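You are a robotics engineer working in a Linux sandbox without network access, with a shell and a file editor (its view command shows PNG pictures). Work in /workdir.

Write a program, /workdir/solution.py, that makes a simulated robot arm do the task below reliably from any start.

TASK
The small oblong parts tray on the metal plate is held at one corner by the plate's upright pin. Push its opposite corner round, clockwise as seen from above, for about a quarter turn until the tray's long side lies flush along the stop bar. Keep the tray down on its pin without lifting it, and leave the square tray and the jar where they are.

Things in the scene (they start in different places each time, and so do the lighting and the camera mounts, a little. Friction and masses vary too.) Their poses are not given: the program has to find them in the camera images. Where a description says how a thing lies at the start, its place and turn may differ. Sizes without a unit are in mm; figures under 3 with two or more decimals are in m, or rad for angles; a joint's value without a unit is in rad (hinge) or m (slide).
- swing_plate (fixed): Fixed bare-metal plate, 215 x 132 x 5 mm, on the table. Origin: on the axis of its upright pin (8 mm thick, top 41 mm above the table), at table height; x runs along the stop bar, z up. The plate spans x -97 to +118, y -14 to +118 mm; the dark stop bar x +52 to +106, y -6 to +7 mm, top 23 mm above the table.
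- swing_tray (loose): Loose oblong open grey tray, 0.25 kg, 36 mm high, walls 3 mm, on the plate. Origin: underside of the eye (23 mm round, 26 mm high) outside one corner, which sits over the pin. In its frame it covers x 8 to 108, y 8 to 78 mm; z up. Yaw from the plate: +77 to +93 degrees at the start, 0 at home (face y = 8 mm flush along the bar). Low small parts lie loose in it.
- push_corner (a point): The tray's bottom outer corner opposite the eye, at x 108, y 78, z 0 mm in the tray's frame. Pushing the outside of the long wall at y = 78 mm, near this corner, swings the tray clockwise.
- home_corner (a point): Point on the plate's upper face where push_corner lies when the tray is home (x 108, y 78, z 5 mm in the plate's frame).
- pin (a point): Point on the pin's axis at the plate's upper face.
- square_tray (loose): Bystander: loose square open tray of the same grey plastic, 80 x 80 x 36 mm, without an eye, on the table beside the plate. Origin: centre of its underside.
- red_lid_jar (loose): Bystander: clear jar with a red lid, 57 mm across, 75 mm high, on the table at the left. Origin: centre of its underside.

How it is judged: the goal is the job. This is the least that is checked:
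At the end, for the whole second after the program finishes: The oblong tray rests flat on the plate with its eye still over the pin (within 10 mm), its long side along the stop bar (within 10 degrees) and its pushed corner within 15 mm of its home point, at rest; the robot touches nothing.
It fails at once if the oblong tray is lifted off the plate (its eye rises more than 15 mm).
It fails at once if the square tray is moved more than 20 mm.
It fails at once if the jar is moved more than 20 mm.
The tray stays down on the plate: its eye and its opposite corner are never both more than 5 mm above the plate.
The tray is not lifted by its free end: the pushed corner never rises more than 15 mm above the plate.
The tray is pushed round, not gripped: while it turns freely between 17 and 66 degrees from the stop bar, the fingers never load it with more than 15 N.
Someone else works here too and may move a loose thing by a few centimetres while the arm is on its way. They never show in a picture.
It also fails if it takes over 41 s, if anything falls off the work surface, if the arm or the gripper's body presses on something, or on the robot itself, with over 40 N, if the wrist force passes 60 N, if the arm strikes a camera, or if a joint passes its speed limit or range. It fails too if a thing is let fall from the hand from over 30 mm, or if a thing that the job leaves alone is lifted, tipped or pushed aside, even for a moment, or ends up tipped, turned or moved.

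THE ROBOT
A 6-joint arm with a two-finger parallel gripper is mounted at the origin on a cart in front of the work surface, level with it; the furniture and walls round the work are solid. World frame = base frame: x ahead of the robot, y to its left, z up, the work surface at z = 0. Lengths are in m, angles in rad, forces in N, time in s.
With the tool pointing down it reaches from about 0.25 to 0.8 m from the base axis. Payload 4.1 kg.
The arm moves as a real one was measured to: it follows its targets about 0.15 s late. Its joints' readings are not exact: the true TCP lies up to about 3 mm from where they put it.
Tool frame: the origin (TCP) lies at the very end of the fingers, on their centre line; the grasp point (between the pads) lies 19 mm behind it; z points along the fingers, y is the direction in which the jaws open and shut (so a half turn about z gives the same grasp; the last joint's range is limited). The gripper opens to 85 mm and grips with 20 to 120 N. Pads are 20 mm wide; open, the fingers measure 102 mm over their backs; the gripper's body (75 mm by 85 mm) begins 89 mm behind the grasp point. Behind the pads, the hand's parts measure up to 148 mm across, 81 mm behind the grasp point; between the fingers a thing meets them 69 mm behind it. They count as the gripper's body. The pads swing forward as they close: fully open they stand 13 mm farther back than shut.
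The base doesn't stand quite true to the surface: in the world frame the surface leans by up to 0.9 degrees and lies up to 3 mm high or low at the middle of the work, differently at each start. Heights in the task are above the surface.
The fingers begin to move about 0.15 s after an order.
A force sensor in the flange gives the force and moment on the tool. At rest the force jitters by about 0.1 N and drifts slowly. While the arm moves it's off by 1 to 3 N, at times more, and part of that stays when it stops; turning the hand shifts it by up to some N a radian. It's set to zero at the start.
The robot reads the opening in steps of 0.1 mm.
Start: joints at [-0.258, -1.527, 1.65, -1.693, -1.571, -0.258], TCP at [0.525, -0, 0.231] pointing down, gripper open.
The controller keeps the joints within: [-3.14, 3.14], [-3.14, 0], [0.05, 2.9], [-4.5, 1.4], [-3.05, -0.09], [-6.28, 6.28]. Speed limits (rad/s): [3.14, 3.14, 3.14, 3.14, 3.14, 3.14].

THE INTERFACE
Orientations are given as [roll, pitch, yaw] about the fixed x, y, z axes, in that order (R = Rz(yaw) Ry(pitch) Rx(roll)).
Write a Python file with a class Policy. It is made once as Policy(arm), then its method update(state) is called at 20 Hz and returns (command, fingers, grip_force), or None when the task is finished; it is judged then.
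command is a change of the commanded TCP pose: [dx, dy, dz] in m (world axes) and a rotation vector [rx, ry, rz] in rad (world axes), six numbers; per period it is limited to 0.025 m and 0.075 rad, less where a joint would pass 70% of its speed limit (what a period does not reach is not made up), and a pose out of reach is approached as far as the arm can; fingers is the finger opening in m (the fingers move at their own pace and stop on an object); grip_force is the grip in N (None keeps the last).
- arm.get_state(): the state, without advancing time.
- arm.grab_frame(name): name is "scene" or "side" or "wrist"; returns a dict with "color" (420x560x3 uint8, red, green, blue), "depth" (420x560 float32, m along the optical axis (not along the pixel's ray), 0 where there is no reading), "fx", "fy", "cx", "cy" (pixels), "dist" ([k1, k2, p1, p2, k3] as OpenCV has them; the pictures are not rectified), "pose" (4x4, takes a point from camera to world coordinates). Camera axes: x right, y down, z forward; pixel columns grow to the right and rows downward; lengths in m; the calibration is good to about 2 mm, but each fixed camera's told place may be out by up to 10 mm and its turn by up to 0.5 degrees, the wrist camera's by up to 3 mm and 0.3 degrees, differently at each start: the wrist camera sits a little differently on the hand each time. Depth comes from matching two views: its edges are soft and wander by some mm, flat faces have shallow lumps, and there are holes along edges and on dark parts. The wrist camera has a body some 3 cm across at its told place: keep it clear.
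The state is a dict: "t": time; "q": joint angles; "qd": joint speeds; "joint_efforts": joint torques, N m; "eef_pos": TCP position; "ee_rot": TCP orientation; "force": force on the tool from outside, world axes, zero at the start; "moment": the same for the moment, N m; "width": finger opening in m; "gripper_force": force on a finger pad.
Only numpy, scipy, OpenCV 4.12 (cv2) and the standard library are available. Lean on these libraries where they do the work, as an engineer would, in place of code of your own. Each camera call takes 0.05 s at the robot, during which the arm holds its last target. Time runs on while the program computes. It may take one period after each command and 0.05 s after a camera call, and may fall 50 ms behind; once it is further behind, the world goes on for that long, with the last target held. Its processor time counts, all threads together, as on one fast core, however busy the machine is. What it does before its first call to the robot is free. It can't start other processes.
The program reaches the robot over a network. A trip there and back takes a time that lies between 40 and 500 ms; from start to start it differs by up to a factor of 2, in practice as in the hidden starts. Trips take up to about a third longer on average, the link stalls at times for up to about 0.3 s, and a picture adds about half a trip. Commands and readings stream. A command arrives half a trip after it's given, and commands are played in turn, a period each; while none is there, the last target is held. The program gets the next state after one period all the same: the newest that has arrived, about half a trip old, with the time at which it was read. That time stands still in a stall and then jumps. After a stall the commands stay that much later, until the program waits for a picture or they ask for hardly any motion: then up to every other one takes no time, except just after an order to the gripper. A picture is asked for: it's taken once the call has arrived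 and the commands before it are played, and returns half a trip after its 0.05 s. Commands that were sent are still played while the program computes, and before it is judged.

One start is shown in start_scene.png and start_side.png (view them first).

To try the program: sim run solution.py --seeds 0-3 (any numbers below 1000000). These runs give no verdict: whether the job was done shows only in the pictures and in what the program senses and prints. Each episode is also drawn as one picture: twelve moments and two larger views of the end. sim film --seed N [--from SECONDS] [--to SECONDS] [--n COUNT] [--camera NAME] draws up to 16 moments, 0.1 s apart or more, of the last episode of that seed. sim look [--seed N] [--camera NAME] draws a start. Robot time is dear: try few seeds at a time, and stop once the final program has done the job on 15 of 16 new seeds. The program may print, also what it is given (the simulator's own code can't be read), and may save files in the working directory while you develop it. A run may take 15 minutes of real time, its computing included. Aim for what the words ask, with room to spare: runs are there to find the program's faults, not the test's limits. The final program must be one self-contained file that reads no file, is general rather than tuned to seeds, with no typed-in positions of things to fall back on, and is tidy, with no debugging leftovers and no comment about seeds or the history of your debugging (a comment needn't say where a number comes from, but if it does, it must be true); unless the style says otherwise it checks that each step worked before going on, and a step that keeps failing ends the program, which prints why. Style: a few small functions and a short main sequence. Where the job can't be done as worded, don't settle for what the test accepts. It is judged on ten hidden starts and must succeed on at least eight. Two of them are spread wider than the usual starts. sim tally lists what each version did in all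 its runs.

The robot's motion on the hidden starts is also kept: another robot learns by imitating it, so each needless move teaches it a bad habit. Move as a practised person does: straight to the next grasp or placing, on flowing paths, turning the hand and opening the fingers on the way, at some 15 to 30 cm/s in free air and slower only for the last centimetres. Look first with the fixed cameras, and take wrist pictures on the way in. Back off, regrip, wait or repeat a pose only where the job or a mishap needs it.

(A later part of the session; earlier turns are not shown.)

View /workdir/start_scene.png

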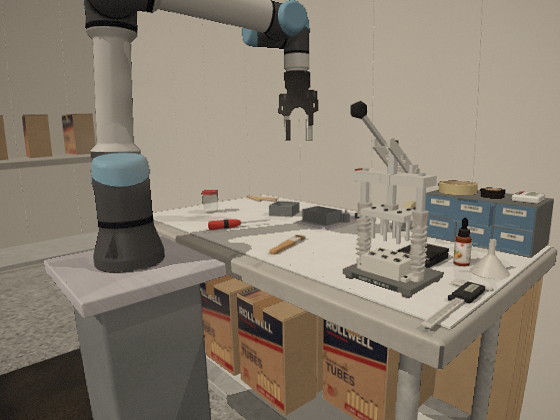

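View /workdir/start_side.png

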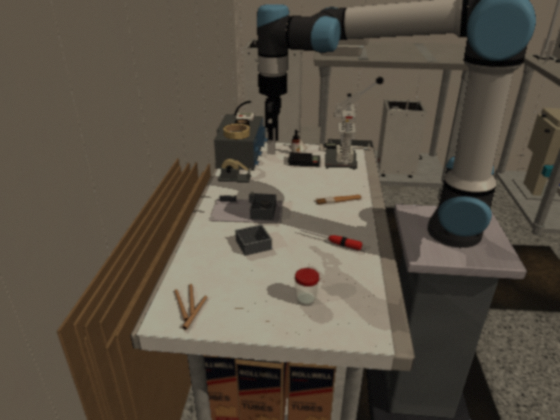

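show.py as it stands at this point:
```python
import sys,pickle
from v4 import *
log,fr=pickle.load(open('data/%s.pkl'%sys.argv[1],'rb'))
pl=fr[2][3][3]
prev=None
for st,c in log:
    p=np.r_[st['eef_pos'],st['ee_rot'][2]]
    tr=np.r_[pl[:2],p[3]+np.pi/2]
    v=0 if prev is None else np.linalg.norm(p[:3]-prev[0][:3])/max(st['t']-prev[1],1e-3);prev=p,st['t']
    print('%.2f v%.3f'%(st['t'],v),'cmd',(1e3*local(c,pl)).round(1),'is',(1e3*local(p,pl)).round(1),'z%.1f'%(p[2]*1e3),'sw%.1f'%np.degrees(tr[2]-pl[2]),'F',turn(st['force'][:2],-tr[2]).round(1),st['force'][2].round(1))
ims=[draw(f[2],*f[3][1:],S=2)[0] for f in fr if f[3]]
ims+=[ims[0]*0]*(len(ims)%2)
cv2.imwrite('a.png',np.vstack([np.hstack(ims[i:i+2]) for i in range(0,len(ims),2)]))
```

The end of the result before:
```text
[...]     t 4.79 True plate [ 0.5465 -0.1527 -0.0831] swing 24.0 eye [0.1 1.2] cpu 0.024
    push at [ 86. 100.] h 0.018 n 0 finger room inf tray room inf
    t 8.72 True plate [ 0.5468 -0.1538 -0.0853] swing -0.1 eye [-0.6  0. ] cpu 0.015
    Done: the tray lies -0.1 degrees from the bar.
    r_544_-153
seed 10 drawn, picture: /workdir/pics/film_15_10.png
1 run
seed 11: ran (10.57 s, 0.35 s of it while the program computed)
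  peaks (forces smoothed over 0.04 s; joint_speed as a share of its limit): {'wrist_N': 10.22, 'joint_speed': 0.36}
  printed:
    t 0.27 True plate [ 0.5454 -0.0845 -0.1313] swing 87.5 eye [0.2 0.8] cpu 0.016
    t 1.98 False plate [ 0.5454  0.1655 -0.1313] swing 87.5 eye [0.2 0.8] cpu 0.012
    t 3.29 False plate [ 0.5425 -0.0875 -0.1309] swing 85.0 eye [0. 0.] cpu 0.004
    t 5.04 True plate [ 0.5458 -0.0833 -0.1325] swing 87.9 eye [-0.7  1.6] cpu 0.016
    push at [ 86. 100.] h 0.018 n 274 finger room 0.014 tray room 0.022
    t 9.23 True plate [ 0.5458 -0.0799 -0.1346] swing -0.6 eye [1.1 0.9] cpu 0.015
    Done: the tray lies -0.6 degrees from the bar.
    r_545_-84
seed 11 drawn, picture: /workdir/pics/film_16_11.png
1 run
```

```bash
cd /workdir; python show.py r_544_-153 | sed -n '16,44p'; sed -n '1,40p;195,400p' solution.py; awk 'length>110' solution.py
```

```text
1.44 v0.087 cmd [-65.6 114.3] is [-60.  119.3] z119.8 sw71.1 F [-0.1  0.4] -0.6
1.51 v0.065 cmd [-69.  111.8] is [-60.3 118.6] z115.5 sw70.6 F [ 1.  -0.6] 1.9
1.52 v0.094 cmd [-73.1 108.8] is [-60.3 118.4] z113.9 sw70.5 F [ 0.9 -0.4] 1.6
1.61 v0.138 cmd [-77.4 105.6] is [-61.6 117. ] z102.6 sw70.3 F [ 1.1 -0.2] 0.8
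1.66 v0.151 cmd [-81.8 102.5] is [-63.3 116. ] z95.3 sw70.5 F [1.3 0. ] -0.9
1.71 v0.122 cmd [-86.   99.5] is [-65.  114.7] z89.6 sw71.1 F [ 1.4 -0.2] 0.7
1.77 v0.119 cmd [-89.5  96.9] is [-67.9 112.5] z83.7 sw72.4 F [1.3 0.4] 0.3
1.82 v0.120 cmd [-92.   95.1] is [-71.2 110.1] z79.3 sw74.1 F [ 1.7 -0.5] -0.2
1.86 v0.122 cmd [-93.3  94.1] is [-74.3 107.9] z76.0 sw75.7 F [ 1.1 -0.4] 0.3
1.92 v0.123 cmd [-93.7  93.8] is [-78.9 104.4] z71.7 sw78.2 F [1.3 0.5] 0.1
1.97 v0.122 cmd [-93.8  93.8] is [-82.8 101.6] z67.9 sw80.3 F [1.3 0.7] 0.4
2.01 v0.118 cmd [-93.8  93.8] is [-85.7  99.4] z64.7 sw81.8 F [0.3 0.1] 0.2
2.06 v0.113 cmd [-93.3  93.7] is [-88.6  97.3] z60.3 sw83.4 F [ 0.8 -0.2] 0.1
2.12 v0.112 cmd [-91.7  93.4] is [-91.   95.6] z54.5 sw84.7 F [-0.  -0.3] -0.3
2.15 v0.112 cmd [-88.5  93.4] is [-91.8  95. ] z50.9 sw85.2 F [ 0.4 -0.4] 0.9
2.21 v0.118 cmd [-84.  94.] is [-92.7  94.3] z44.1 sw85.7 F [-0.2 -0.2] 0.9
2.27 v0.120 cmd [-78.8  95.9] is [-93.1  93.9] z37.1 sw85.9 F [ 0.3 -0.1] 0.1
2.31 v0.115 cmd [-73.6  98.9] is [-92.9  93.8] z32.4 sw86.0 F [-0.2  0.4] -0.2
2.36 v0.102 cmd [-68.4 102.5] is [-91.8  93.7] z27.4 sw86.0 F [-0.3  0.6] -0.1
2.41 v0.089 cmd [-63.2 106. ] is [-89.7  93.7] z23.5 sw85.8 F [0.1 0.5] -0.5
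2.46 v0.084 cmd [-57.7 109.2] is [-86.4  94.2] z20.8 sw85.1 F [-0.2  0.8] -0.4
2.51 v0.092 cmd [-52.1 112.2] is [-82.3  95.4] z19.3 sw83.9 F [-0.1  0.7] 0.1
2.56 v0.103 cmd [-46.4 114.9] is [-77.7  97.4] z18.4 sw82.2 F [-0.7  1. ] 1.2
2.61 v0.112 cmd [-40.5 117.3] is [-72.8 100.1] z17.9 sw80.0 F [0.5 0.6] 0.9
2.67 v0.120 cmd [-34.5 119.4] is [-66.8 103.7] z17.6 sw77.1 F [1.1 2.1] -0.3
2.71 v0.124 cmd [-28.4 121.1] is [-62.4 106.3] z17.5 sw74.9 F [0.9 1.7] 0.7
2.76 v0.125 cmd [-22.3 122.6] is [-56.9 109.3] z17.4 sw72.1 F [1.2 1.5] -0.8
2.81 v0.126 cmd [-16.  123.8] is [-51.2 112.1] z17.4 sw69.4 F [1.6 1.4] -0.1
2.84 v0.125 cmd [ -9.8 124.6] is [-47.4 113.8] z17.3 sw67.5 F [1.2 1.2] 0.1
"""Swing the oblong tray clockwise about its pin until it lies flush along the stop bar.

The shut fingers come down behind the tray's long wall, turn with the tray round the pin and
seat it on the bar by feel. Planar poses are (x, y, yaw); hand poses are (x, y, z, yaw), with
the tool pointing down. Steps that move the arm are generators of commands.
"""
from collections import deque

import cv2
import numpy as np
from scipy.optimize import least_squares
from scipy.special import expit

# Outlines are (x min, x max, y min, y max) in their owner's frame; heights are above the table.
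PLATE, PLATE_TOP = (-0.097, 0.118, -0.014, 0.118), 0.005
BAR, BAR_TOP = (0.052, 0.106, -0.006, 0.007), 0.023
TRAY, TRAY_TOP = (0.008, 0.108, 0.008, 0.078), 0.041
WALL, EYE_RADIUS, EYE_TOP = 0.003, 0.0115, 0.031
FINGERS = (-0.010, 0.010, -0.016, 0.016)  # shut, up to the jar's height
USUAL_SWING = np.radians(85)  # the tray's yaw from the plate at the start

WORK_AREA, WORK_HEIGHTS, CELL = (0.20, 0.90, -0.50, 0.55), (-0.03, 0.11), 0.005
HAND_DEPTH = 0.195  # all of the hand lies less than this far below the wrist camera
DEPTH_BLUR = 0.006  # things look up to this much wider than they are
LOW_THING, TALL_THING = 0.012, 0.029  # the square tray and the jar count as tall
SIDE_NOISE, WRIST_NOISE = 0.006, 0.004  # how closely each camera's top view can match a template

# Ways to push, best first: (distance along the wall from the eye, fingertip height).
PUSHES = [(along, height) for height in (0.018, 0.028) for along in (0.086, 0.079, 0.072, 0.065)]
SLIDE = 0.005  # the fingers slide outwards this far per radian, so that friction cannot jam the tray
LOOK_HEIGHT, CLEAR_HEIGHT, LANDING_GAP, CLEARANCE = 0.085, 0.060, 0.012, 0.006
SEAT_DIRECTION = np.array([0.45, -0.89])  # in the plate's frame, between the arc and square to the bar
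SEAT_RANGE, SEAT_LEAD, SEAT_FORCE, BLOCKED_FORCE = 0.005, 0.003, 4.0, 12.0
HOME_SWING, HOME_OFFSET = np.radians(2), 0.007

PERIOD, MAX_STEP, GRIP, TRIES = 0.05, 0.02, 20.0, 3
AIR_SPEED, PUSH_SPEED, BACK_SPEED, SEAT_SPEED, TURN_RATE = 0.25, 0.13, 0.07, 0.010, 1.2
SMOOTHING = np.hanning(8)[1:-1] / np.hanning(8).sum()


    def __init__(self, arm):
        self.arm = arm
        self.templates = make_templates()
        self.surveyed = np.empty((0, 3))
        self.table = self.plate = self.tray = self.obstacles = None

    @property
    def swing(self):
        return self.tray[2] - self.plate[2]

    def is_home(self):
        return abs(self.swing) < HOME_SWING and np.linalg.norm(self.tray[:2] - self.plate[:2]) < HOME_OFFSET

    def survey(self):
        """Search the whole work area with the side camera and the raised wrist camera."""
        side, wrist = cloud(self.arm.grab_frame("side"), 1), cloud(self.arm.grab_frame("wrist"))
        self.table = fit_table(wrist)
        side, wrist = levelled(side, fit_table(side)), levelled(wrist, self.table)
        self.surveyed = np.vstack([self.surveyed, wrist])
        self.plate = guess_plate(*top_view(side, self.surveyed), self.templates)
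        self.tray = self.plate + (0, 0, USUAL_SWING)
        self.measure(wrist)

    def look(self):
        """Measure afresh with the wrist camera; False if the tray is not seen."""
        return self.measure(levelled(cloud(self.arm.grab_frame("wrist")), self.table))

    def measure(self, points):
        tray = fit_tray(points, self.plate)
        if tray is None:
            return False
        self.tray, self.plate = tray, fit_plate(points, tray, self.plate[2])
        near = points[(points[:, 2] > LOW_THING) & (np.linalg.norm(points[:, :2] - tray[:2], axis=1) < 0.17)]
        self.obstacles = near[(off_tray(local(near, tray)) > 0.014)
                              & (outside(local(near, self.plate), BAR) > 0.014)]
        return True


# ---------------------------------------------------------------- planning

def behind(scene, tray, along, height, gap=0.0):
    """The hand pose that faces the pushed wall of a tray pose, a gap away from it."""
    xy = tray[:2] + turn((along, TRAY[3] + FINGERS[1] + gap), tray[2])
    return np.r_[xy, np.r_[xy, 1] @ scene.table + height, tray[2] - np.pi / 2]


def swoop(start, end):
    """Hand poses on a curve that sets out towards the end pose and arrives from above."""
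    bend = end + (0, 0, max(0.5 * (start[2] - end[2]), 0), 0)
    s = np.linspace(0, 1, 12)[1:, None]
    return (1 - s) ** 2 * start + 2 * s * (1 - s) * bend + s ** 2 * end


def plan_push(scene):
    """Hand poses down behind the wall and round the pin to just short of the bar, clear of other things."""
    swings = np.linspace(scene.swing, min(SEAT_RANGE / PUSHES[0][0], scene.swing), 20)
    trays = [scene.plate + (0, 0, swing) for swing in swings]
    heights, plans = scene.obstacles[:, 2], []
    for along, height in PUSHES:
        path = [behind(scene, scene.tray, along, z, LANDING_GAP) for z in (CLEAR_HEIGHT, height)]
        path += [behind(scene, tray, along + SLIDE * (scene.tray[2] - tray[2]), height) for tray in trays]
        room = clearance(scene.obstacles[heights > height - CLEARANCE], FINGERS, path)
        plans.append((min(room, CLEARANCE), path))
    room, path = max(plans, key=lambda plan: plan[0])
    if min(room, clearance(scene.obstacles[heights > TALL_THING], TRAY, trays)) < -DEPTH_BLUR:
        raise Failed("something stands in the way of the swing")
    return path


# ---------------------------------------------------------------- moving

class Hand:
    """Streams smoothed commands, so that one move flows into the next."""

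    def __init__(self, arm):
        self.arm = arm
        self.sent = np.r_[self.read("eef_pos"), self.read("ee_rot")[2]]
        self.targets = deque([self.sent] * len(SMOOTHING), maxlen=len(SMOOTHING))

    @property
    def target(self):
        return self.targets[-1]

    def read(self, name):
        return self.arm.get_state()[name]

    def step(self, target):
        self.targets.append(target)
        change = SMOOTHING @ np.array(self.targets) - self.sent
        change *= MAX_STEP / max(np.linalg.norm(change[:3]), MAX_STEP)
        self.sent = self.sent + change
        return np.r_[change[:3], 0, 0, change[3]]

    def halt(self):
        """Give up the part of the way that the hand has not made yet."""
        here = np.r_[self.read("eef_pos"), self.sent[3]]
        self.targets.extend([here] * len(SMOOTHING))

    def follow(self, poses, speeds, force_limit=np.inf):
        """Pass through the poses; False if the force jumps by more than the limit on the way."""
        poses = np.vstack([self.target, *poses])
        legs = np.diff(poses, axis=0)
        durations = np.maximum(np.linalg.norm(legs[:, :3], axis=1) / speeds, np.abs(legs[:, 3]) / TURN_RATE)
        times = np.r_[0, np.cumsum(durations)]
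        forces = deque(maxlen=8)  # a short memory, as the reading drifts when the hand turns
        for t in np.linspace(0, times[-1], int(times[-1] / PERIOD) + 2)[1:]:
            forces.append(self.read("force"))
            if np.linalg.norm(forces[-1] - forces[0]) > force_limit:
                return False
            yield self.step(np.array([np.interp(t, times, axis) for axis in poses.T]))
        return True

    def hold_until(self, done, complaint):
        for _ in range(round(2.0 / PERIOD)):
            if done():
                return
            yield self.step(self.target)
        raise Failed(complaint)

    def settle(self):
        yield from self.hold_until(lambda: np.linalg.norm(self.read("eef_pos") - self.target[:3]) < 0.005,
                                   "the arm does not reach its target")


def approach(scene, hand):
    """Bring the shut fingers over the pushed wall and measure the tray on the way in."""
    for _ in range(TRIES):
        hover = behind(scene, scene.tray, PUSHES[0][0], LOOK_HEIGHT, LANDING_GAP)
        yield from hand.follow(swoop(hand.target, hover), AIR_SPEED)
        if scene.look():
            yield from hand.hold_until(lambda: hand.read("width") < 0.02, "the fingers do not shut")
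            return
        yield from hand.follow([hover + (0, 0, 0.15, 0)], AIR_SPEED)
        yield from hand.settle()
        scene.survey()
    raise Failed("the oblong tray is not to be seen on the plate")


def seat(scene, hand):
    """Creep on until the bar is felt. Past the expected place the target stays close to the hand."""
    start, rest = hand.target, hand.read("force")
    direction, normal = turn([SEAT_DIRECTION, (0, 1)], scene.plate[2])
    travel = 0.0
    for _ in range(round(4.0 / PERIOD)):
        made, force = (hand.read("eef_pos") - start[:3])[:2] @ direction, hand.read("force")
        if made < -0.002:
            rest = (rest + force) / 2
        if (force - rest)[:2] @ normal > SEAT_FORCE or made > 3 * SEAT_RANGE:
            return
        travel = min(travel + SEAT_SPEED * PERIOD, max(made + SEAT_LEAD, SEAT_RANGE))
        yield hand.step(start + np.r_[travel * direction, 0, 0])


def withdraw(scene, hand):
    """Ease off the wall, so as not to drag the tray up, and rise clear of it."""
    hand.halt()
    back = hand.target + np.r_[turn((-0.008, 0), hand.target[3]), 0, 0]
    above = np.r_[back[:2], np.r_[back[:2], 1] @ scene.table + LOOK_HEIGHT + 0.015, back[3]]
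    yield from hand.follow([back, above], np.array([BACK_SPEED, AIR_SPEED]))
    yield from hand.settle()


def swing_tray_home(scene, hand):
    scene.survey()
    for _ in range(TRIES):
        yield from approach(scene, hand)
        if (yield from hand.follow(plan_push(scene), PUSH_SPEED, BLOCKED_FORCE)):
            yield from seat(scene, hand)
        yield from withdraw(scene, hand)
        if scene.look() and scene.is_home():
            return
    raise Failed(f"the tray will not seat: last seen {np.degrees(scene.swing):.1f} degrees from the bar")


class Policy:
    def __init__(self, arm):
        self.scene, self.hand = Scene(arm), Hand(arm)
        self.commands = swing_tray_home(self.scene, self.hand)

    def update(self, state):
        try:
            return next(self.commands), 0.0, GRIP
        except StopIteration:
            print(f"Done: the tray lies {np.degrees(self.scene.swing):.1f} degrees from the bar.")
        except Failed as reason:
            print("Stopped:", reason)
        return None
```

```bash
cd /workdir; python - <<'E'
s=open('solution.py').read()
def rep(a,b):
    global s
    assert s.count(a)==1,a
    s=s.replace(a,b)
rep('''def approach(scene, hand):''','''# ---------------------------------------------------------------- the job

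def approach(scene, hand):''')
rep('hand.read("width") < 0.02, "the fingers do not shut"','hand.read("width") < 0.04, "the fingers are not shutting"')
rep('''    hand.halt()
''','''    hand.halt()
    scene.tray[2] = hand.target[3] + np.pi / 2  # the tray is expected to have turned with the hand
''')
rep('''f"the tray will not seat: last seen {np.degrees(scene.swing):.1f} degrees from the bar"''','''f"the tray was not seen flush on the bar after {TRIES} pushes"''')
rep('''        if made < -0.002:
''','''        if made < -0.002:  # still finishing the swing, so the reading is that of a free push
''')
open('solution.py','w').write(s)
E
sim run solution.py --seeds 100-103; sim run solution.py --seeds 104-107
```

```text
seed 100: ran (6.92 s, 0.13 s of it while the program computed)
  peaks (forces smoothed over 0.04 s; joint_speed as a share of its limit): {'wrist_N': 10.45, 'joint_speed': 0.34}
  printed:
    Done: the tray lies -0.8 degrees from the bar.
seed 101: ran (7.37 s, 0.13 s of it while the program computed)
  peaks (forces smoothed over 0.04 s; joint_speed as a share of its limit): {'wrist_N': 9.62, 'joint_speed': 0.34}
  printed:
    Done: the tray lies -0.8 degrees from the bar.
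seed 102: ran (7.38 s, 0.14 s of it while the program computed)
  peaks (forces smoothed over 0.04 s; joint_speed as a share of its limit): {'wrist_N': 10.26, 'joint_speed': 0.37}
  printed:
    Done: the tray lies -0.6 degrees from the bar.
seed 103: ran (6.92 s, 0.13 s of it while the program computed)
  peaks (forces smoothed over 0.04 s; joint_speed as a share of its limit): {'wrist_N': 9.17, 'joint_speed': 0.36}
  printed:
    Done: the tray lies -0.9 degrees from the bar.
seed 100 drawn, picture: /workdir/pics/film_20_100.png
seed 101 drawn, picture: /workdir/pics/film_20_101.png
seed 102 drawn, picture: /workdir/pics/film_20_102.png
seed 103 drawn, picture: /workdir/pics/film_20_103.png
4 run
seed 104: ran (6.98 s, 0.13 s of it while the program computed)
  peaks (forces smoothed over 0.04 s; joint_speed as a share of its limit): {'wrist_N': 10.03, 'joint_speed': 0.37}
  printed:
    Done: the tray lies -0.8 degrees from the bar.
seed 105: ran (6.21 s, 0.14 s of it while the program computed)
  peaks (forces smoothed over 0.04 s; joint_speed as a share of its limit): {'wrist_N': 13.79, 'joint_speed': 0.4}
  printed:
    Done: the tray lies -0.6 degrees from the bar.
seed 106: ran (8.03 s, 0.14 s of it while the program computed)
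  peaks (forces smoothed over 0.04 s; joint_speed as a share of its limit): {'wrist_N': 8.37, 'joint_speed': 0.34}
  printed:
    Done: the tray lies -1.2 degrees from the bar.
seed 107: ran (6.97 s, 0.14 s of it while the program computed)
  peaks (forces smoothed over 0.04 s; joint_speed as a share of its limit): {'wrist_N': 12.1, 'joint_speed': 0.38}
  printed:
    Done: the tray lies -0.9 degrees from the bar.
seed 104 drawn, picture: /workdir/pics/film_24_104.png
seed 105 drawn, picture: /workdir/pics/film_24_105.png
seed 106 drawn, picture: /workdir/pics/film_24_106.png
seed 107 drawn, picture: /workdir/pics/film_24_107.png
4 run
```

```bash
cd /workdir; for s in 100 101 102 103 104 105 106 107; do sim film --seed $s --n 4 --camera side; done; python -c "
import cv2,glob,os
f=sorted(glob.glob('pics/*'),key=os.path.getmtime)[-8:]
print(f,[cv2.imread(x).shape for x in f])"
```

View /workdir/pics/film_24_106.png

```text
picture: /workdir/pics/part_0_100.png
picture: /workdir/pics/part_1_101.png
picture: /workdir/pics/part_2_102.png
picture: /workdir/pics/part_3_103.png
picture: /workdir/pics/part_4_104.png
picture: /workdir/pics/part_5_105.png
picture: /workdir/pics/part_6_106.png
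picture: /workdir/pics/part_7_107.png
['pics/part_0_100.png', 'pics/part_1_101.png', 'pics/part_2_102.png', 'pics/part_3_103.png', 'pics/part_4_104.png', 'pics/part_5_105.png', 'pics/part_6_106.png', 'pics/part_7_107.png'] [(900, 1200, 3), (900, 1200, 3), (900, 1200, 3), (900, 1200, 3), (900, 1200, 3), (900, 1200, 3), (900, 1200, 3), (900, 1200, 3)]
```

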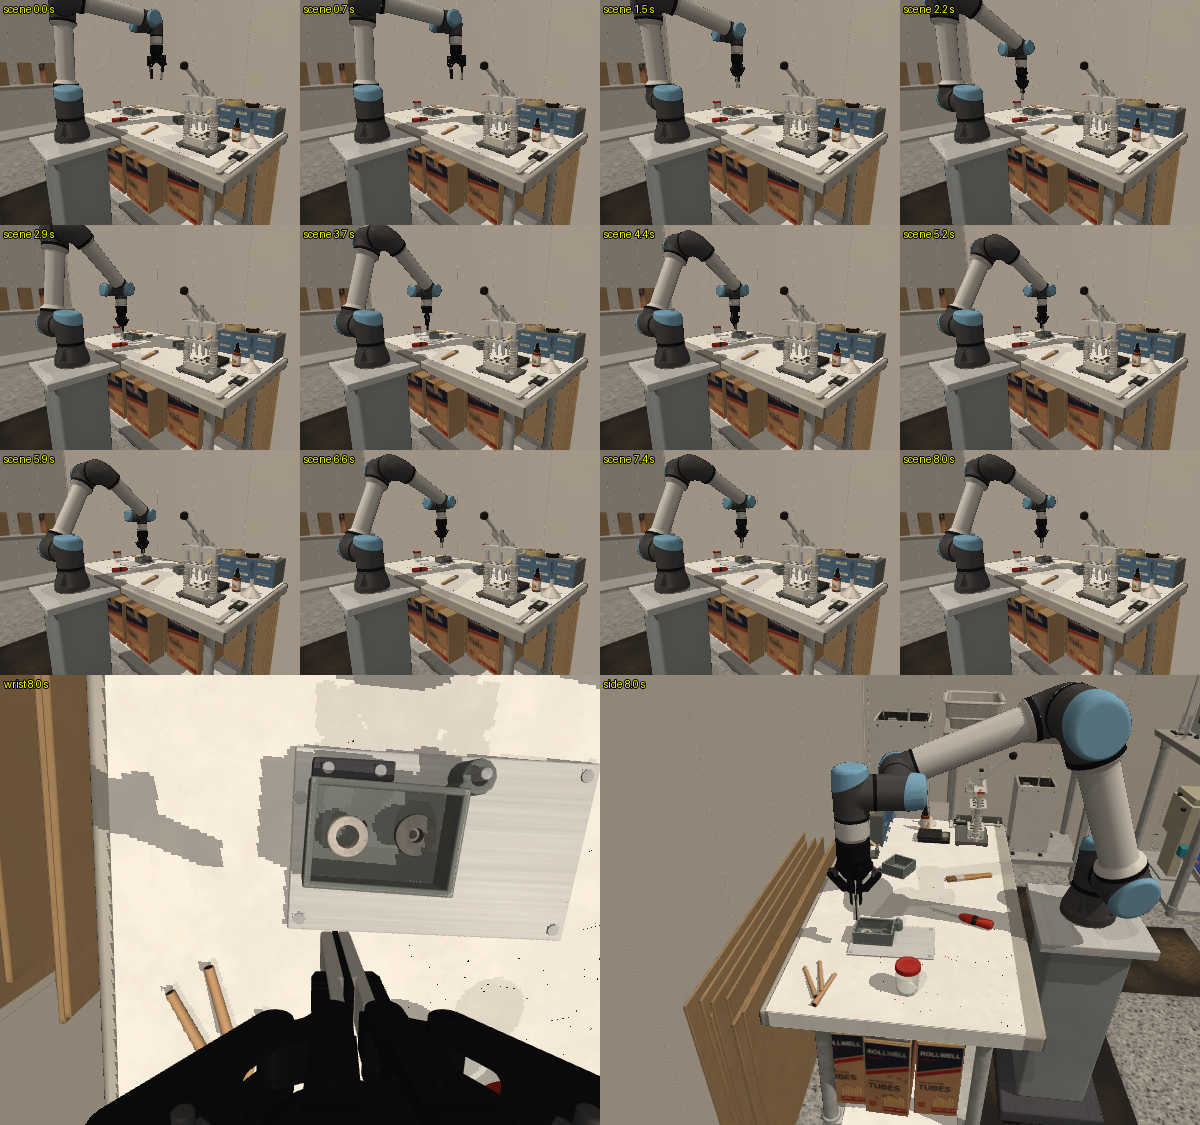

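```bash
cd /workdir; sim run solution.py --seeds 108-111 | grep -v drawn; sim run solution.py --seeds 112-115 | grep -v drawn; for s in $(seq 108 115); do sim film --seed $s --n 4 --camera side >/dev/null; done; cat > cmp.py <<'E'
import cv2,glob,numpy as np
for name,seeds in(('a',range(100,108)),('b',range(108,116))):
    T=[]
    for s in seeds:
        im=cv2.imread(glob.glob(f'pics/part_*_{s}.png')[0]);a,b=im[:450,:600],im[450:,600:]
        w=cv2.imread(glob.glob(f'pics/film_*_{s}.png')[0])[675:,:600][20:270,240:540]
        c=lambda x:x[140:390,150:420]
        T.append(np.hstack([c(a),c(b),np.clip(cv2.absdiff(c(a),c(b)).astype(int)*3,0,255).astype(np.uint8),w]))
    cv2.imwrite(name+'.png',np.vstack([np.hstack(T[i:i+2]) for i in range(0,8,2)]))
E
python cmp.py
```

View /workdir/a.png

View /workdir/b.png

```text
seed 108: ran (7.07 s, 0.14 s of it while the program computed)
  peaks (forces smoothed over 0.04 s; joint_speed as a share of its limit): {'wrist_N': 10.84, 'joint_speed': 0.37}
  printed:
    Done: the tray lies -0.4 degrees from the bar.
seed 109: ran (6.59 s, 0.13 s of it while the program computed)
  peaks (forces smoothed over 0.04 s; joint_speed as a share of its limit): {'wrist_N': 11.46, 'joint_speed': 0.35}
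  printed:
    Done: the tray lies -1.4 degrees from the bar.
seed 110: ran (7.84 s, 0.14 s of it while the program computed)
  peaks (forces smoothed over 0.04 s; joint_speed as a share of its limit): {'wrist_N': 9.95, 'joint_speed': 0.31}
  printed:
    Done: the tray lies -0.9 degrees from the bar.
seed 111: ran (6.87 s, 0.12 s of it while the program computed)
  peaks (forces smoothed over 0.04 s; joint_speed as a share of its limit): {'wrist_N': 15.18, 'joint_speed': 0.38}
  printed:
    Done: the tray lies -0.6 degrees from the bar.
4 run
seed 112: ran (6.91 s, 0.13 s of it while the program computed)
  peaks (forces smoothed over 0.04 s; joint_speed as a share of its limit): {'wrist_N': 10.03, 'joint_speed': 0.37}
  printed:
    Done: the tray lies -1.1 degrees from the bar.
seed 113: ran (6.68 s, 0.14 s of it while the program computed)
  peaks (forces smoothed over 0.04 s; joint_speed as a share of its limit): {'wrist_N': 9.04, 'joint_speed': 0.37}
  printed:
    Done: the tray lies -0.8 degrees from the bar.
seed 114: ran (7.42 s, 0.13 s of it while the program computed)
  peaks (forces smoothed over 0.04 s; joint_speed as a share of its limit): {'wrist_N': 8.75, 'joint_speed': 0.34}
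  printed:
    Done: the tray lies -0.6 degrees from the bar.
seed 115: ran (7.14 s, 0.13 s of it while the program computed)
  peaks (forces smoothed over 0.04 s; joint_speed as a share of its limit): {'wrist_N': 11.41, 'joint_speed': 0.41}
  printed:
    Done: the tray lies -0.1 degrees from the bar.
4 run
```

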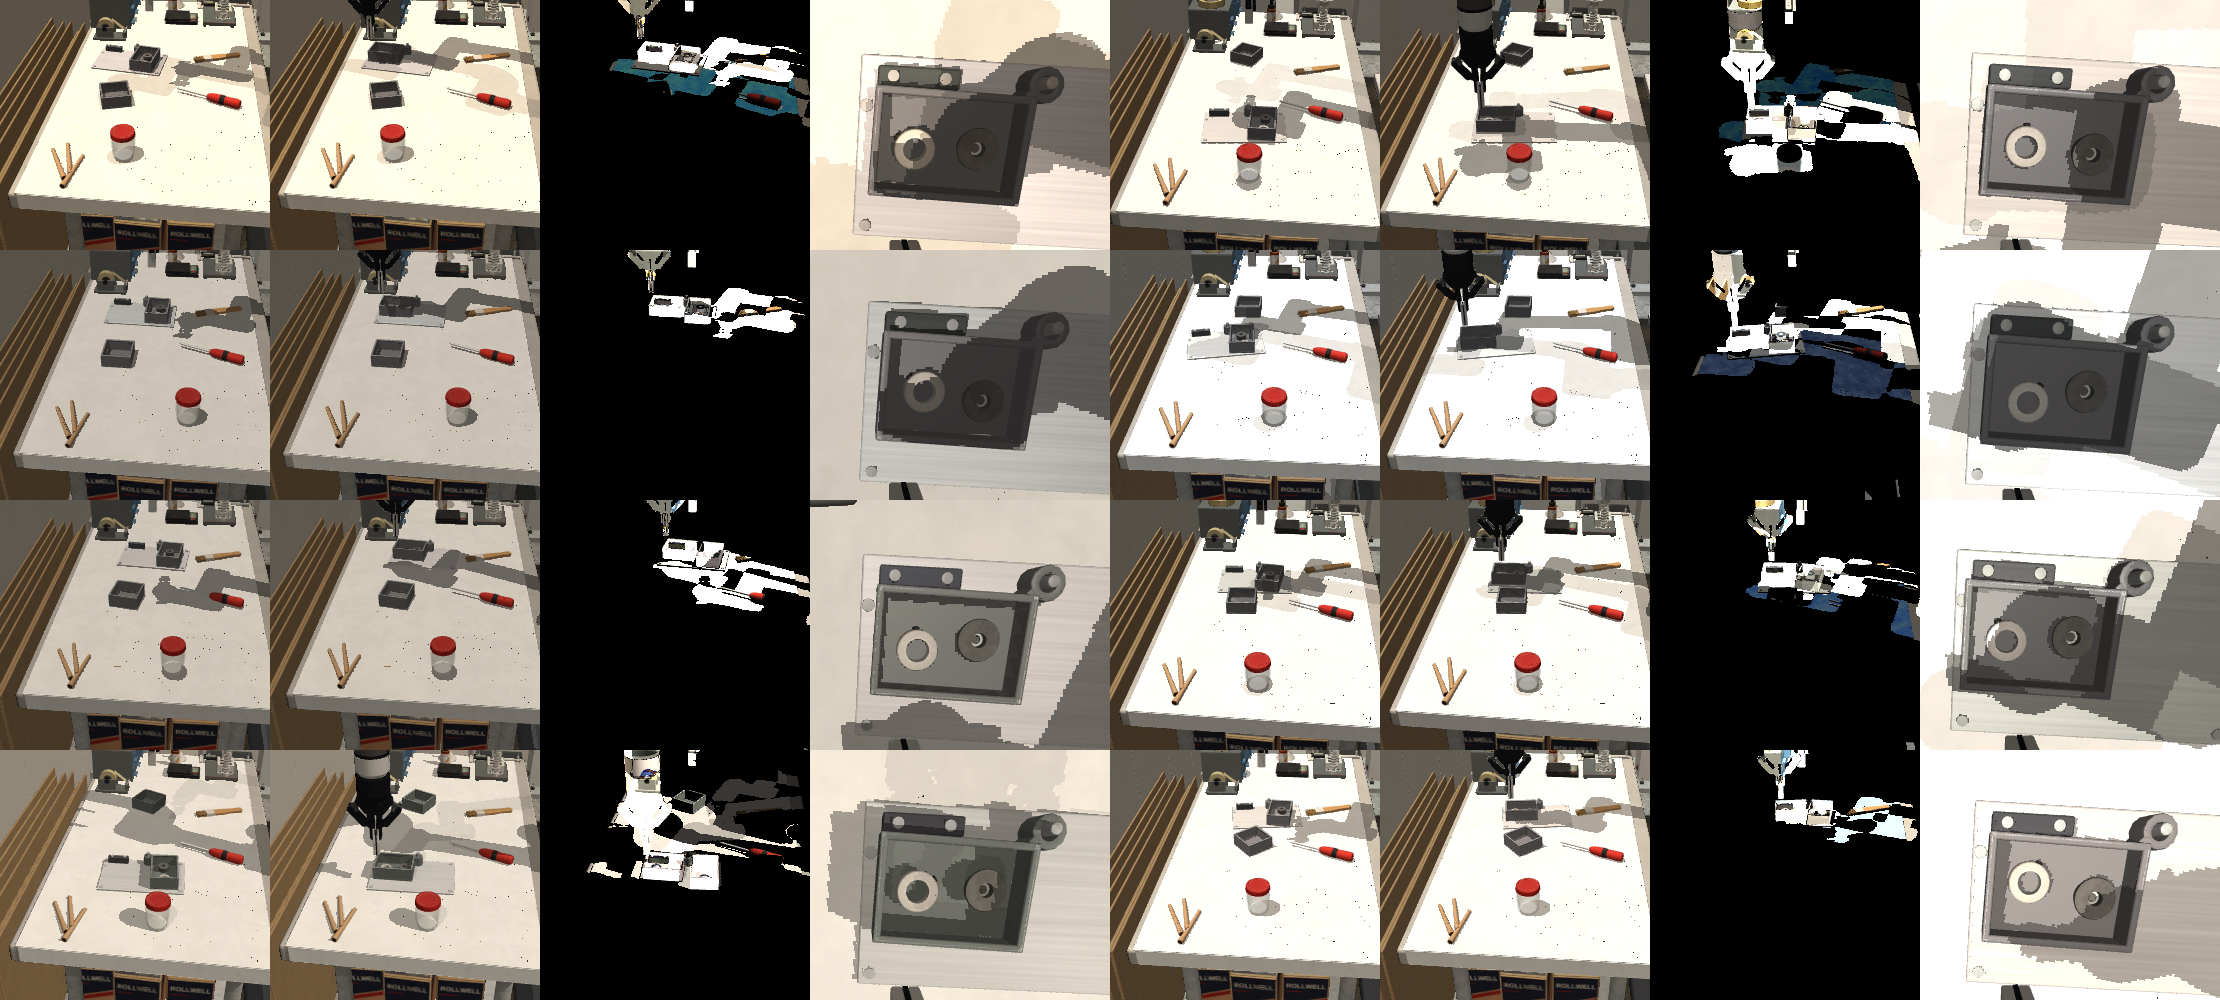

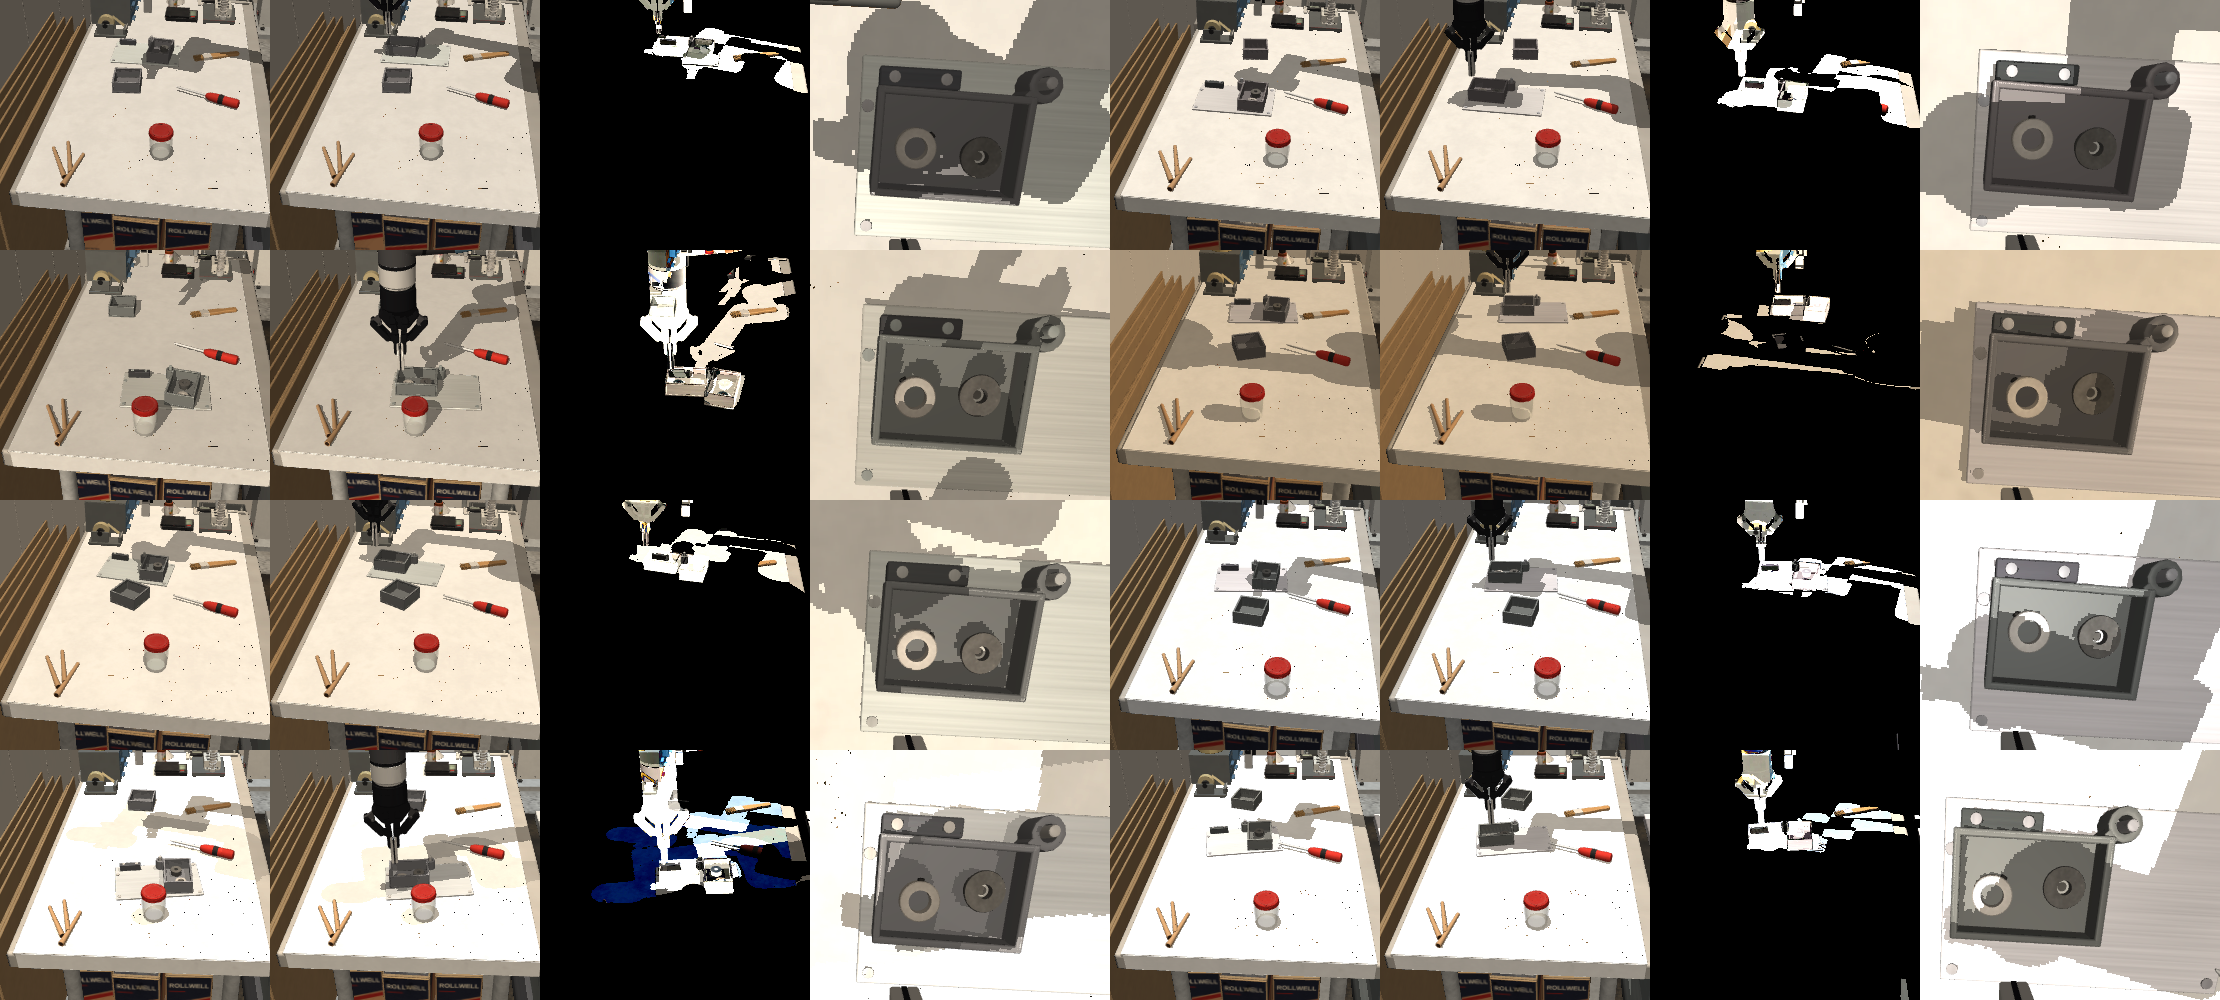

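```bash
cd /workdir; cat solution.py tail.py > dev.py; sim run dev.py --seeds 111 | tee o.txt; n=$(grep -o 'r_[0-9]*_-\?[0-9]*' o.txt | head -1); python show.py $n | awk '{print $1,$2,$(NF-5),$(NF-4),$(NF-3),$(NF-2),$(NF-1),$NF}' | sed -n '28,90p'; sim tally
```

```text
seed 111: ran (6.88 s, 0.17 s of it while the program computed)
  peaks (forces smoothed over 0.04 s; joint_speed as a share of its limit): {'wrist_N': 12.43, 'joint_speed': 0.38}
  printed:
    t 0.24 True plate [ 0.5285 -0.2062  0.1244] swing 77.8 eye [-0.3  1.5] cpu 0.012
    t 1.38 True plate [ 0.5276 -0.2044  0.1252] swing 78.8 eye [-0.   1.4] cpu 0.020
    push at [ 86. 100.] h 0.018 n 7 finger room inf tray room inf
    t 5.57 True plate [ 0.526 -0.205  0.124] swing -0.7 eye [0.8 1.2] cpu 0.020
    Done: the tray lies -0.7 degrees from the bar.
    r_529_-206
seed 111 drawn, picture: /workdir/pics/film_33_111.png
1 run
1.89 v0.133 sw78.6 F [-0.3 -0. ] 0.6
1.93 v0.131 z59.6 sw78.7 F [-0.5 0.8] 0.5
1.98 v0.130 z53.1 sw78.8 F [-0.3 0.1] 0.6
2.04 v0.128 z45.7 sw78.8 F [-0.1 1.1] 0.6
2.09 v0.124 z39.5 sw78.8 F [0.3 0.5] 0.9
2.13 v0.115 z34.7 sw78.8 F [-0.1 0.3] 0.2
2.19 v0.099 z29.2 sw78.7 F [-0.5 0.7] -0.1
2.23 v0.088 z26.8 sw78.5 F [-0. 0.2] -0.5
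2.29 v0.086 z23.6 sw77.5 F [-0.9 -0.2] -0.8
2.34 v0.096 z22.3 sw76.1 F [-0.8 1.5] -0.1
2.39 v0.107 z21.6 sw74.1 F [-0.7 0.7] 0.6
2.43 v0.116 z21.3 sw72.2 F [1. 2.8] 1.9
2.49 v0.121 z21.0 sw69.3 F [1.2 4.4] 1.4
2.53 v0.125 z20.9 sw67.0 F [0.5 3.6] 1.6
2.58 v0.126 z20.9 sw64.7 F [-0.1 3.1] 1.6
2.63 v0.126 z20.8 sw61.5 F [-0.8 1.3] 2.2
2.69 v0.127 z20.8 sw58.1 F [-1.8 0.2] 0.4
2.73 v0.127 z20.8 sw55.8 F [-1.8 0.6] 0.5
2.79 v0.127 sw52.4 F [-2.3 0. ] 1.7
2.83 v0.127 z20.8 sw50.1 F [-1. 0.7] 0.5
2.88 v0.127 sw47.2 F [-1.2 -0. ] -1.0
2.94 v0.127 z20.8 sw43.9 F [-2.5 0.6] -0.8
2.98 v0.127 z20.8 sw42.0 F [-1.3 0.1] -0.0
3.04 v0.127 z20.8 sw38.2 F [-1.5 0.7] -0.3
3.09 v0.127 sw35.4 F [-1.1 -0. ] -0.1
3.14 v0.127 z20.9 sw32.5 F [-2. -0.] 0.5
3.18 v0.128 z20.9 sw30.2 F [-1.3 0.5] 0.6
3.23 v0.127 z20.9 sw27.4 F [-3.1 -0.9] -0.6
3.29 v0.127 z20.9 sw24.1 F [-2.8 -0.2] -0.4
3.33 v0.127 z21.0 sw21.7 F [-2.1 -0.4] -0.9
3.38 v0.128 z21.0 sw18.9 F [-1.7 -0.1] -0.2
3.44 v0.127 z21.0 sw15.6 F [-2.8 0.4] 0.1
3.49 v0.126 z21.1 sw12.9 F [-1.5 -0.1] 0.1
3.53 v0.121 z21.1 sw10.7 F [-2.2 -0.6] 0.1
3.58 v0.109 z21.1 sw8.3 F [-1.4 -1.8] -0.2
3.63 v0.088 z21.1 sw6.4 F [-1.8 -1.8] 0.2
3.68 v0.065 z21.2 sw5.1 F [-2.4 -1.5] -0.2
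3.74 v0.041 sw4.2 F [-2.5 -2. ] 0.3
3.78 v0.027 z21.1 sw3.9 F [-2.5 -1.7] 0.1
3.84 v0.018 z21.1 sw3.6 F [-2.3 -1.6] 0.6
3.89 v0.014 z21.1 sw3.5 F [-2.1 -1.1] 0.5
3.93 v0.012 z21.2 sw3.4 F [-2.2 -1.3] 0.1
3.98 v0.011 z21.1 sw3.4 F [-2.1 -1.1] -0.3
4.03 v0.010 z21.2 sw3.4 F [-2.5 -0.8] 0.5
4.09 v0.009 z21.2 sw3.3 F [-2.1 -0.9] 0.0
4.13 v0.007 z21.2 sw3.3 F [-2.3 -0.9] 0.1
4.18 v0.006 z21.2 sw3.3 F [-2.6 -0.6] 0.1
4.23 v0.006 z21.2 sw3.3 F [-2.5 -0.9] 0.0
4.28 v0.008 z21.2 sw3.3 F [-2.4 -0.5] -0.0
4.33 v0.008 z21.2 sw3.3 F [-2.2 -0.8] 0.1
4.34 v0.008 z21.2 sw3.3 F [-2.7 -1.2] 0.1
4.34 v0.000 z21.2 sw3.3 F [-2.7 -1.2] 0.1
4.49 v0.004 sw3.3 F [-4.6 5. ] 4.4
4.53 v0.002 z21.1 sw3.4 F [-4.6 5.8] 4.5
4.59 v0.002 z21.1 sw3.4 F [-5.1 6.9] 5.3
4.63 v0.002 z21.1 sw3.4 F [-5.5 7.8] 5.6
4.69 v0.002 z21.1 sw3.4 F [-5.8 9.1] 6.8
4.73 v0.005 z21.1 sw3.4 F [-4.4 6.3] 4.5
4.78 v0.005 z21.2 sw3.4 F [-2.4 1.5] 1.2
4.83 v0.009 sw3.3 F [-2.4 -2. ] 0.0
4.88 v0.025 z21.7 sw3.3 F [-2.6 -1.9] -0.2
4.94 v0.048 z23.8 sw3.3 F [-2.3 -1.9] -1.6
4.99 v0.085 z27.8 sw3.3 F [-2.3 -2.3] -1.7
version 1, grab.py: 8 runs, on seeds 0-7; peak wrist force 0 N, highest fall 0 mm, largest shift of a thing to be left alone 0 mm
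version 2, probe.py: 1 runs, on seeds 1; peak wrist force 1 N, highest fall 0 mm, largest shift of a thing to be left alone 0 mm
version 3, dev.py: 1 runs, on seeds 0; peak wrist force 10 N, highest fall 0 mm, largest shift of a thing to be left alone 126 mm
version 4, dev.py: 4 runs, on seeds 1-3,7; peak wrist force 9 N, highest fall 0 mm, largest shift of a thing to be left alone 124 mm
version 5, dev1.py: 1 runs, on seeds 10; peak wrist force 10 N, highest fall 0 mm, largest shift of a thing to be left alone 121 mm
version 6, dev2.py: 1 runs, on seeds 11; peak wrist force 10 N, highest fall 0 mm, largest shift of a thing to be left alone 127 mm
version 7, solution.py as it stands: 16 runs, on seeds 100-115; peak wrist force 15 N, highest fall 0 mm, largest shift of a thing to be left alone 138 mm
version 8, dev.py: 1 runs, on seeds 111; peak wrist force 12 N, highest fall 0 mm, largest shift of a thing to be left alone 116 mm
```

```bash
cd /workdir; cat > parts.py <<'E'
import pickle
from solution import *
for n,lab in(('r_530_-172','seed 0, tally 126'),('r_544_-153','seed 10, tally 121'),('r_545_-84','seed 11, tally 127'),('r_529_-206','seed 111, tally 116')):
    log,fr=pickle.load(open(f'data/{n}.pkl','rb'));W=[f for f in fr if f[3] and f[3][0]];C=[];L=[]
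    for f in (W[1],W[-1]):
        _,tb,tr,pl=f[3];P=levelled(cloud(f[2],1),tb);xy=local(P,tr)
        k=(outside(xy,TRAY)<-.011)&(xy[:,0]>.062)&(P[:,2]>.014)&(P[:,2]<.03)
        C.append(P[k,:2].mean(0));L.append((1e3*xy[k].mean(0)).round())
    print(lab,'| outer part travelled %.0f mm'%(1e3*np.linalg.norm(C[1]-C[0])),'place in tray before/after',L)
E
python parts.py; mkdir -p dev; mv grab.py probe.py v?.py vision.py tail.py inj?.py dev*.py show.py multi.py cmp.py parts.py o.txt a.png b.png data dev/; rm -rf __pycache__; ls; sim tally | grep solution
```

```text
seed 0, tally 126 | outer part travelled 127 mm place in tray before/after [array([80., 41.]), array([80., 41.])]
seed 10, tally 121 | outer part travelled 124 mm place in tray before/after [array([81., 39.]), array([80., 41.])]
seed 11, tally 127 | outer part travelled 126 mm place in tray before/after [array([77., 47.]), array([77., 49.])]
seed 111, tally 116 | outer part travelled 116 mm place in tray before/after [array([78., 47.]), array([78., 47.])]
dev
pics
solution.py
start_scene.png
start_side.png
version 7, solution.py as it stands: 16 runs, on seeds 100-115; peak wrist force 15 N, highest fall 0 mm, largest shift of a thing to be left alone 138 mm
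```

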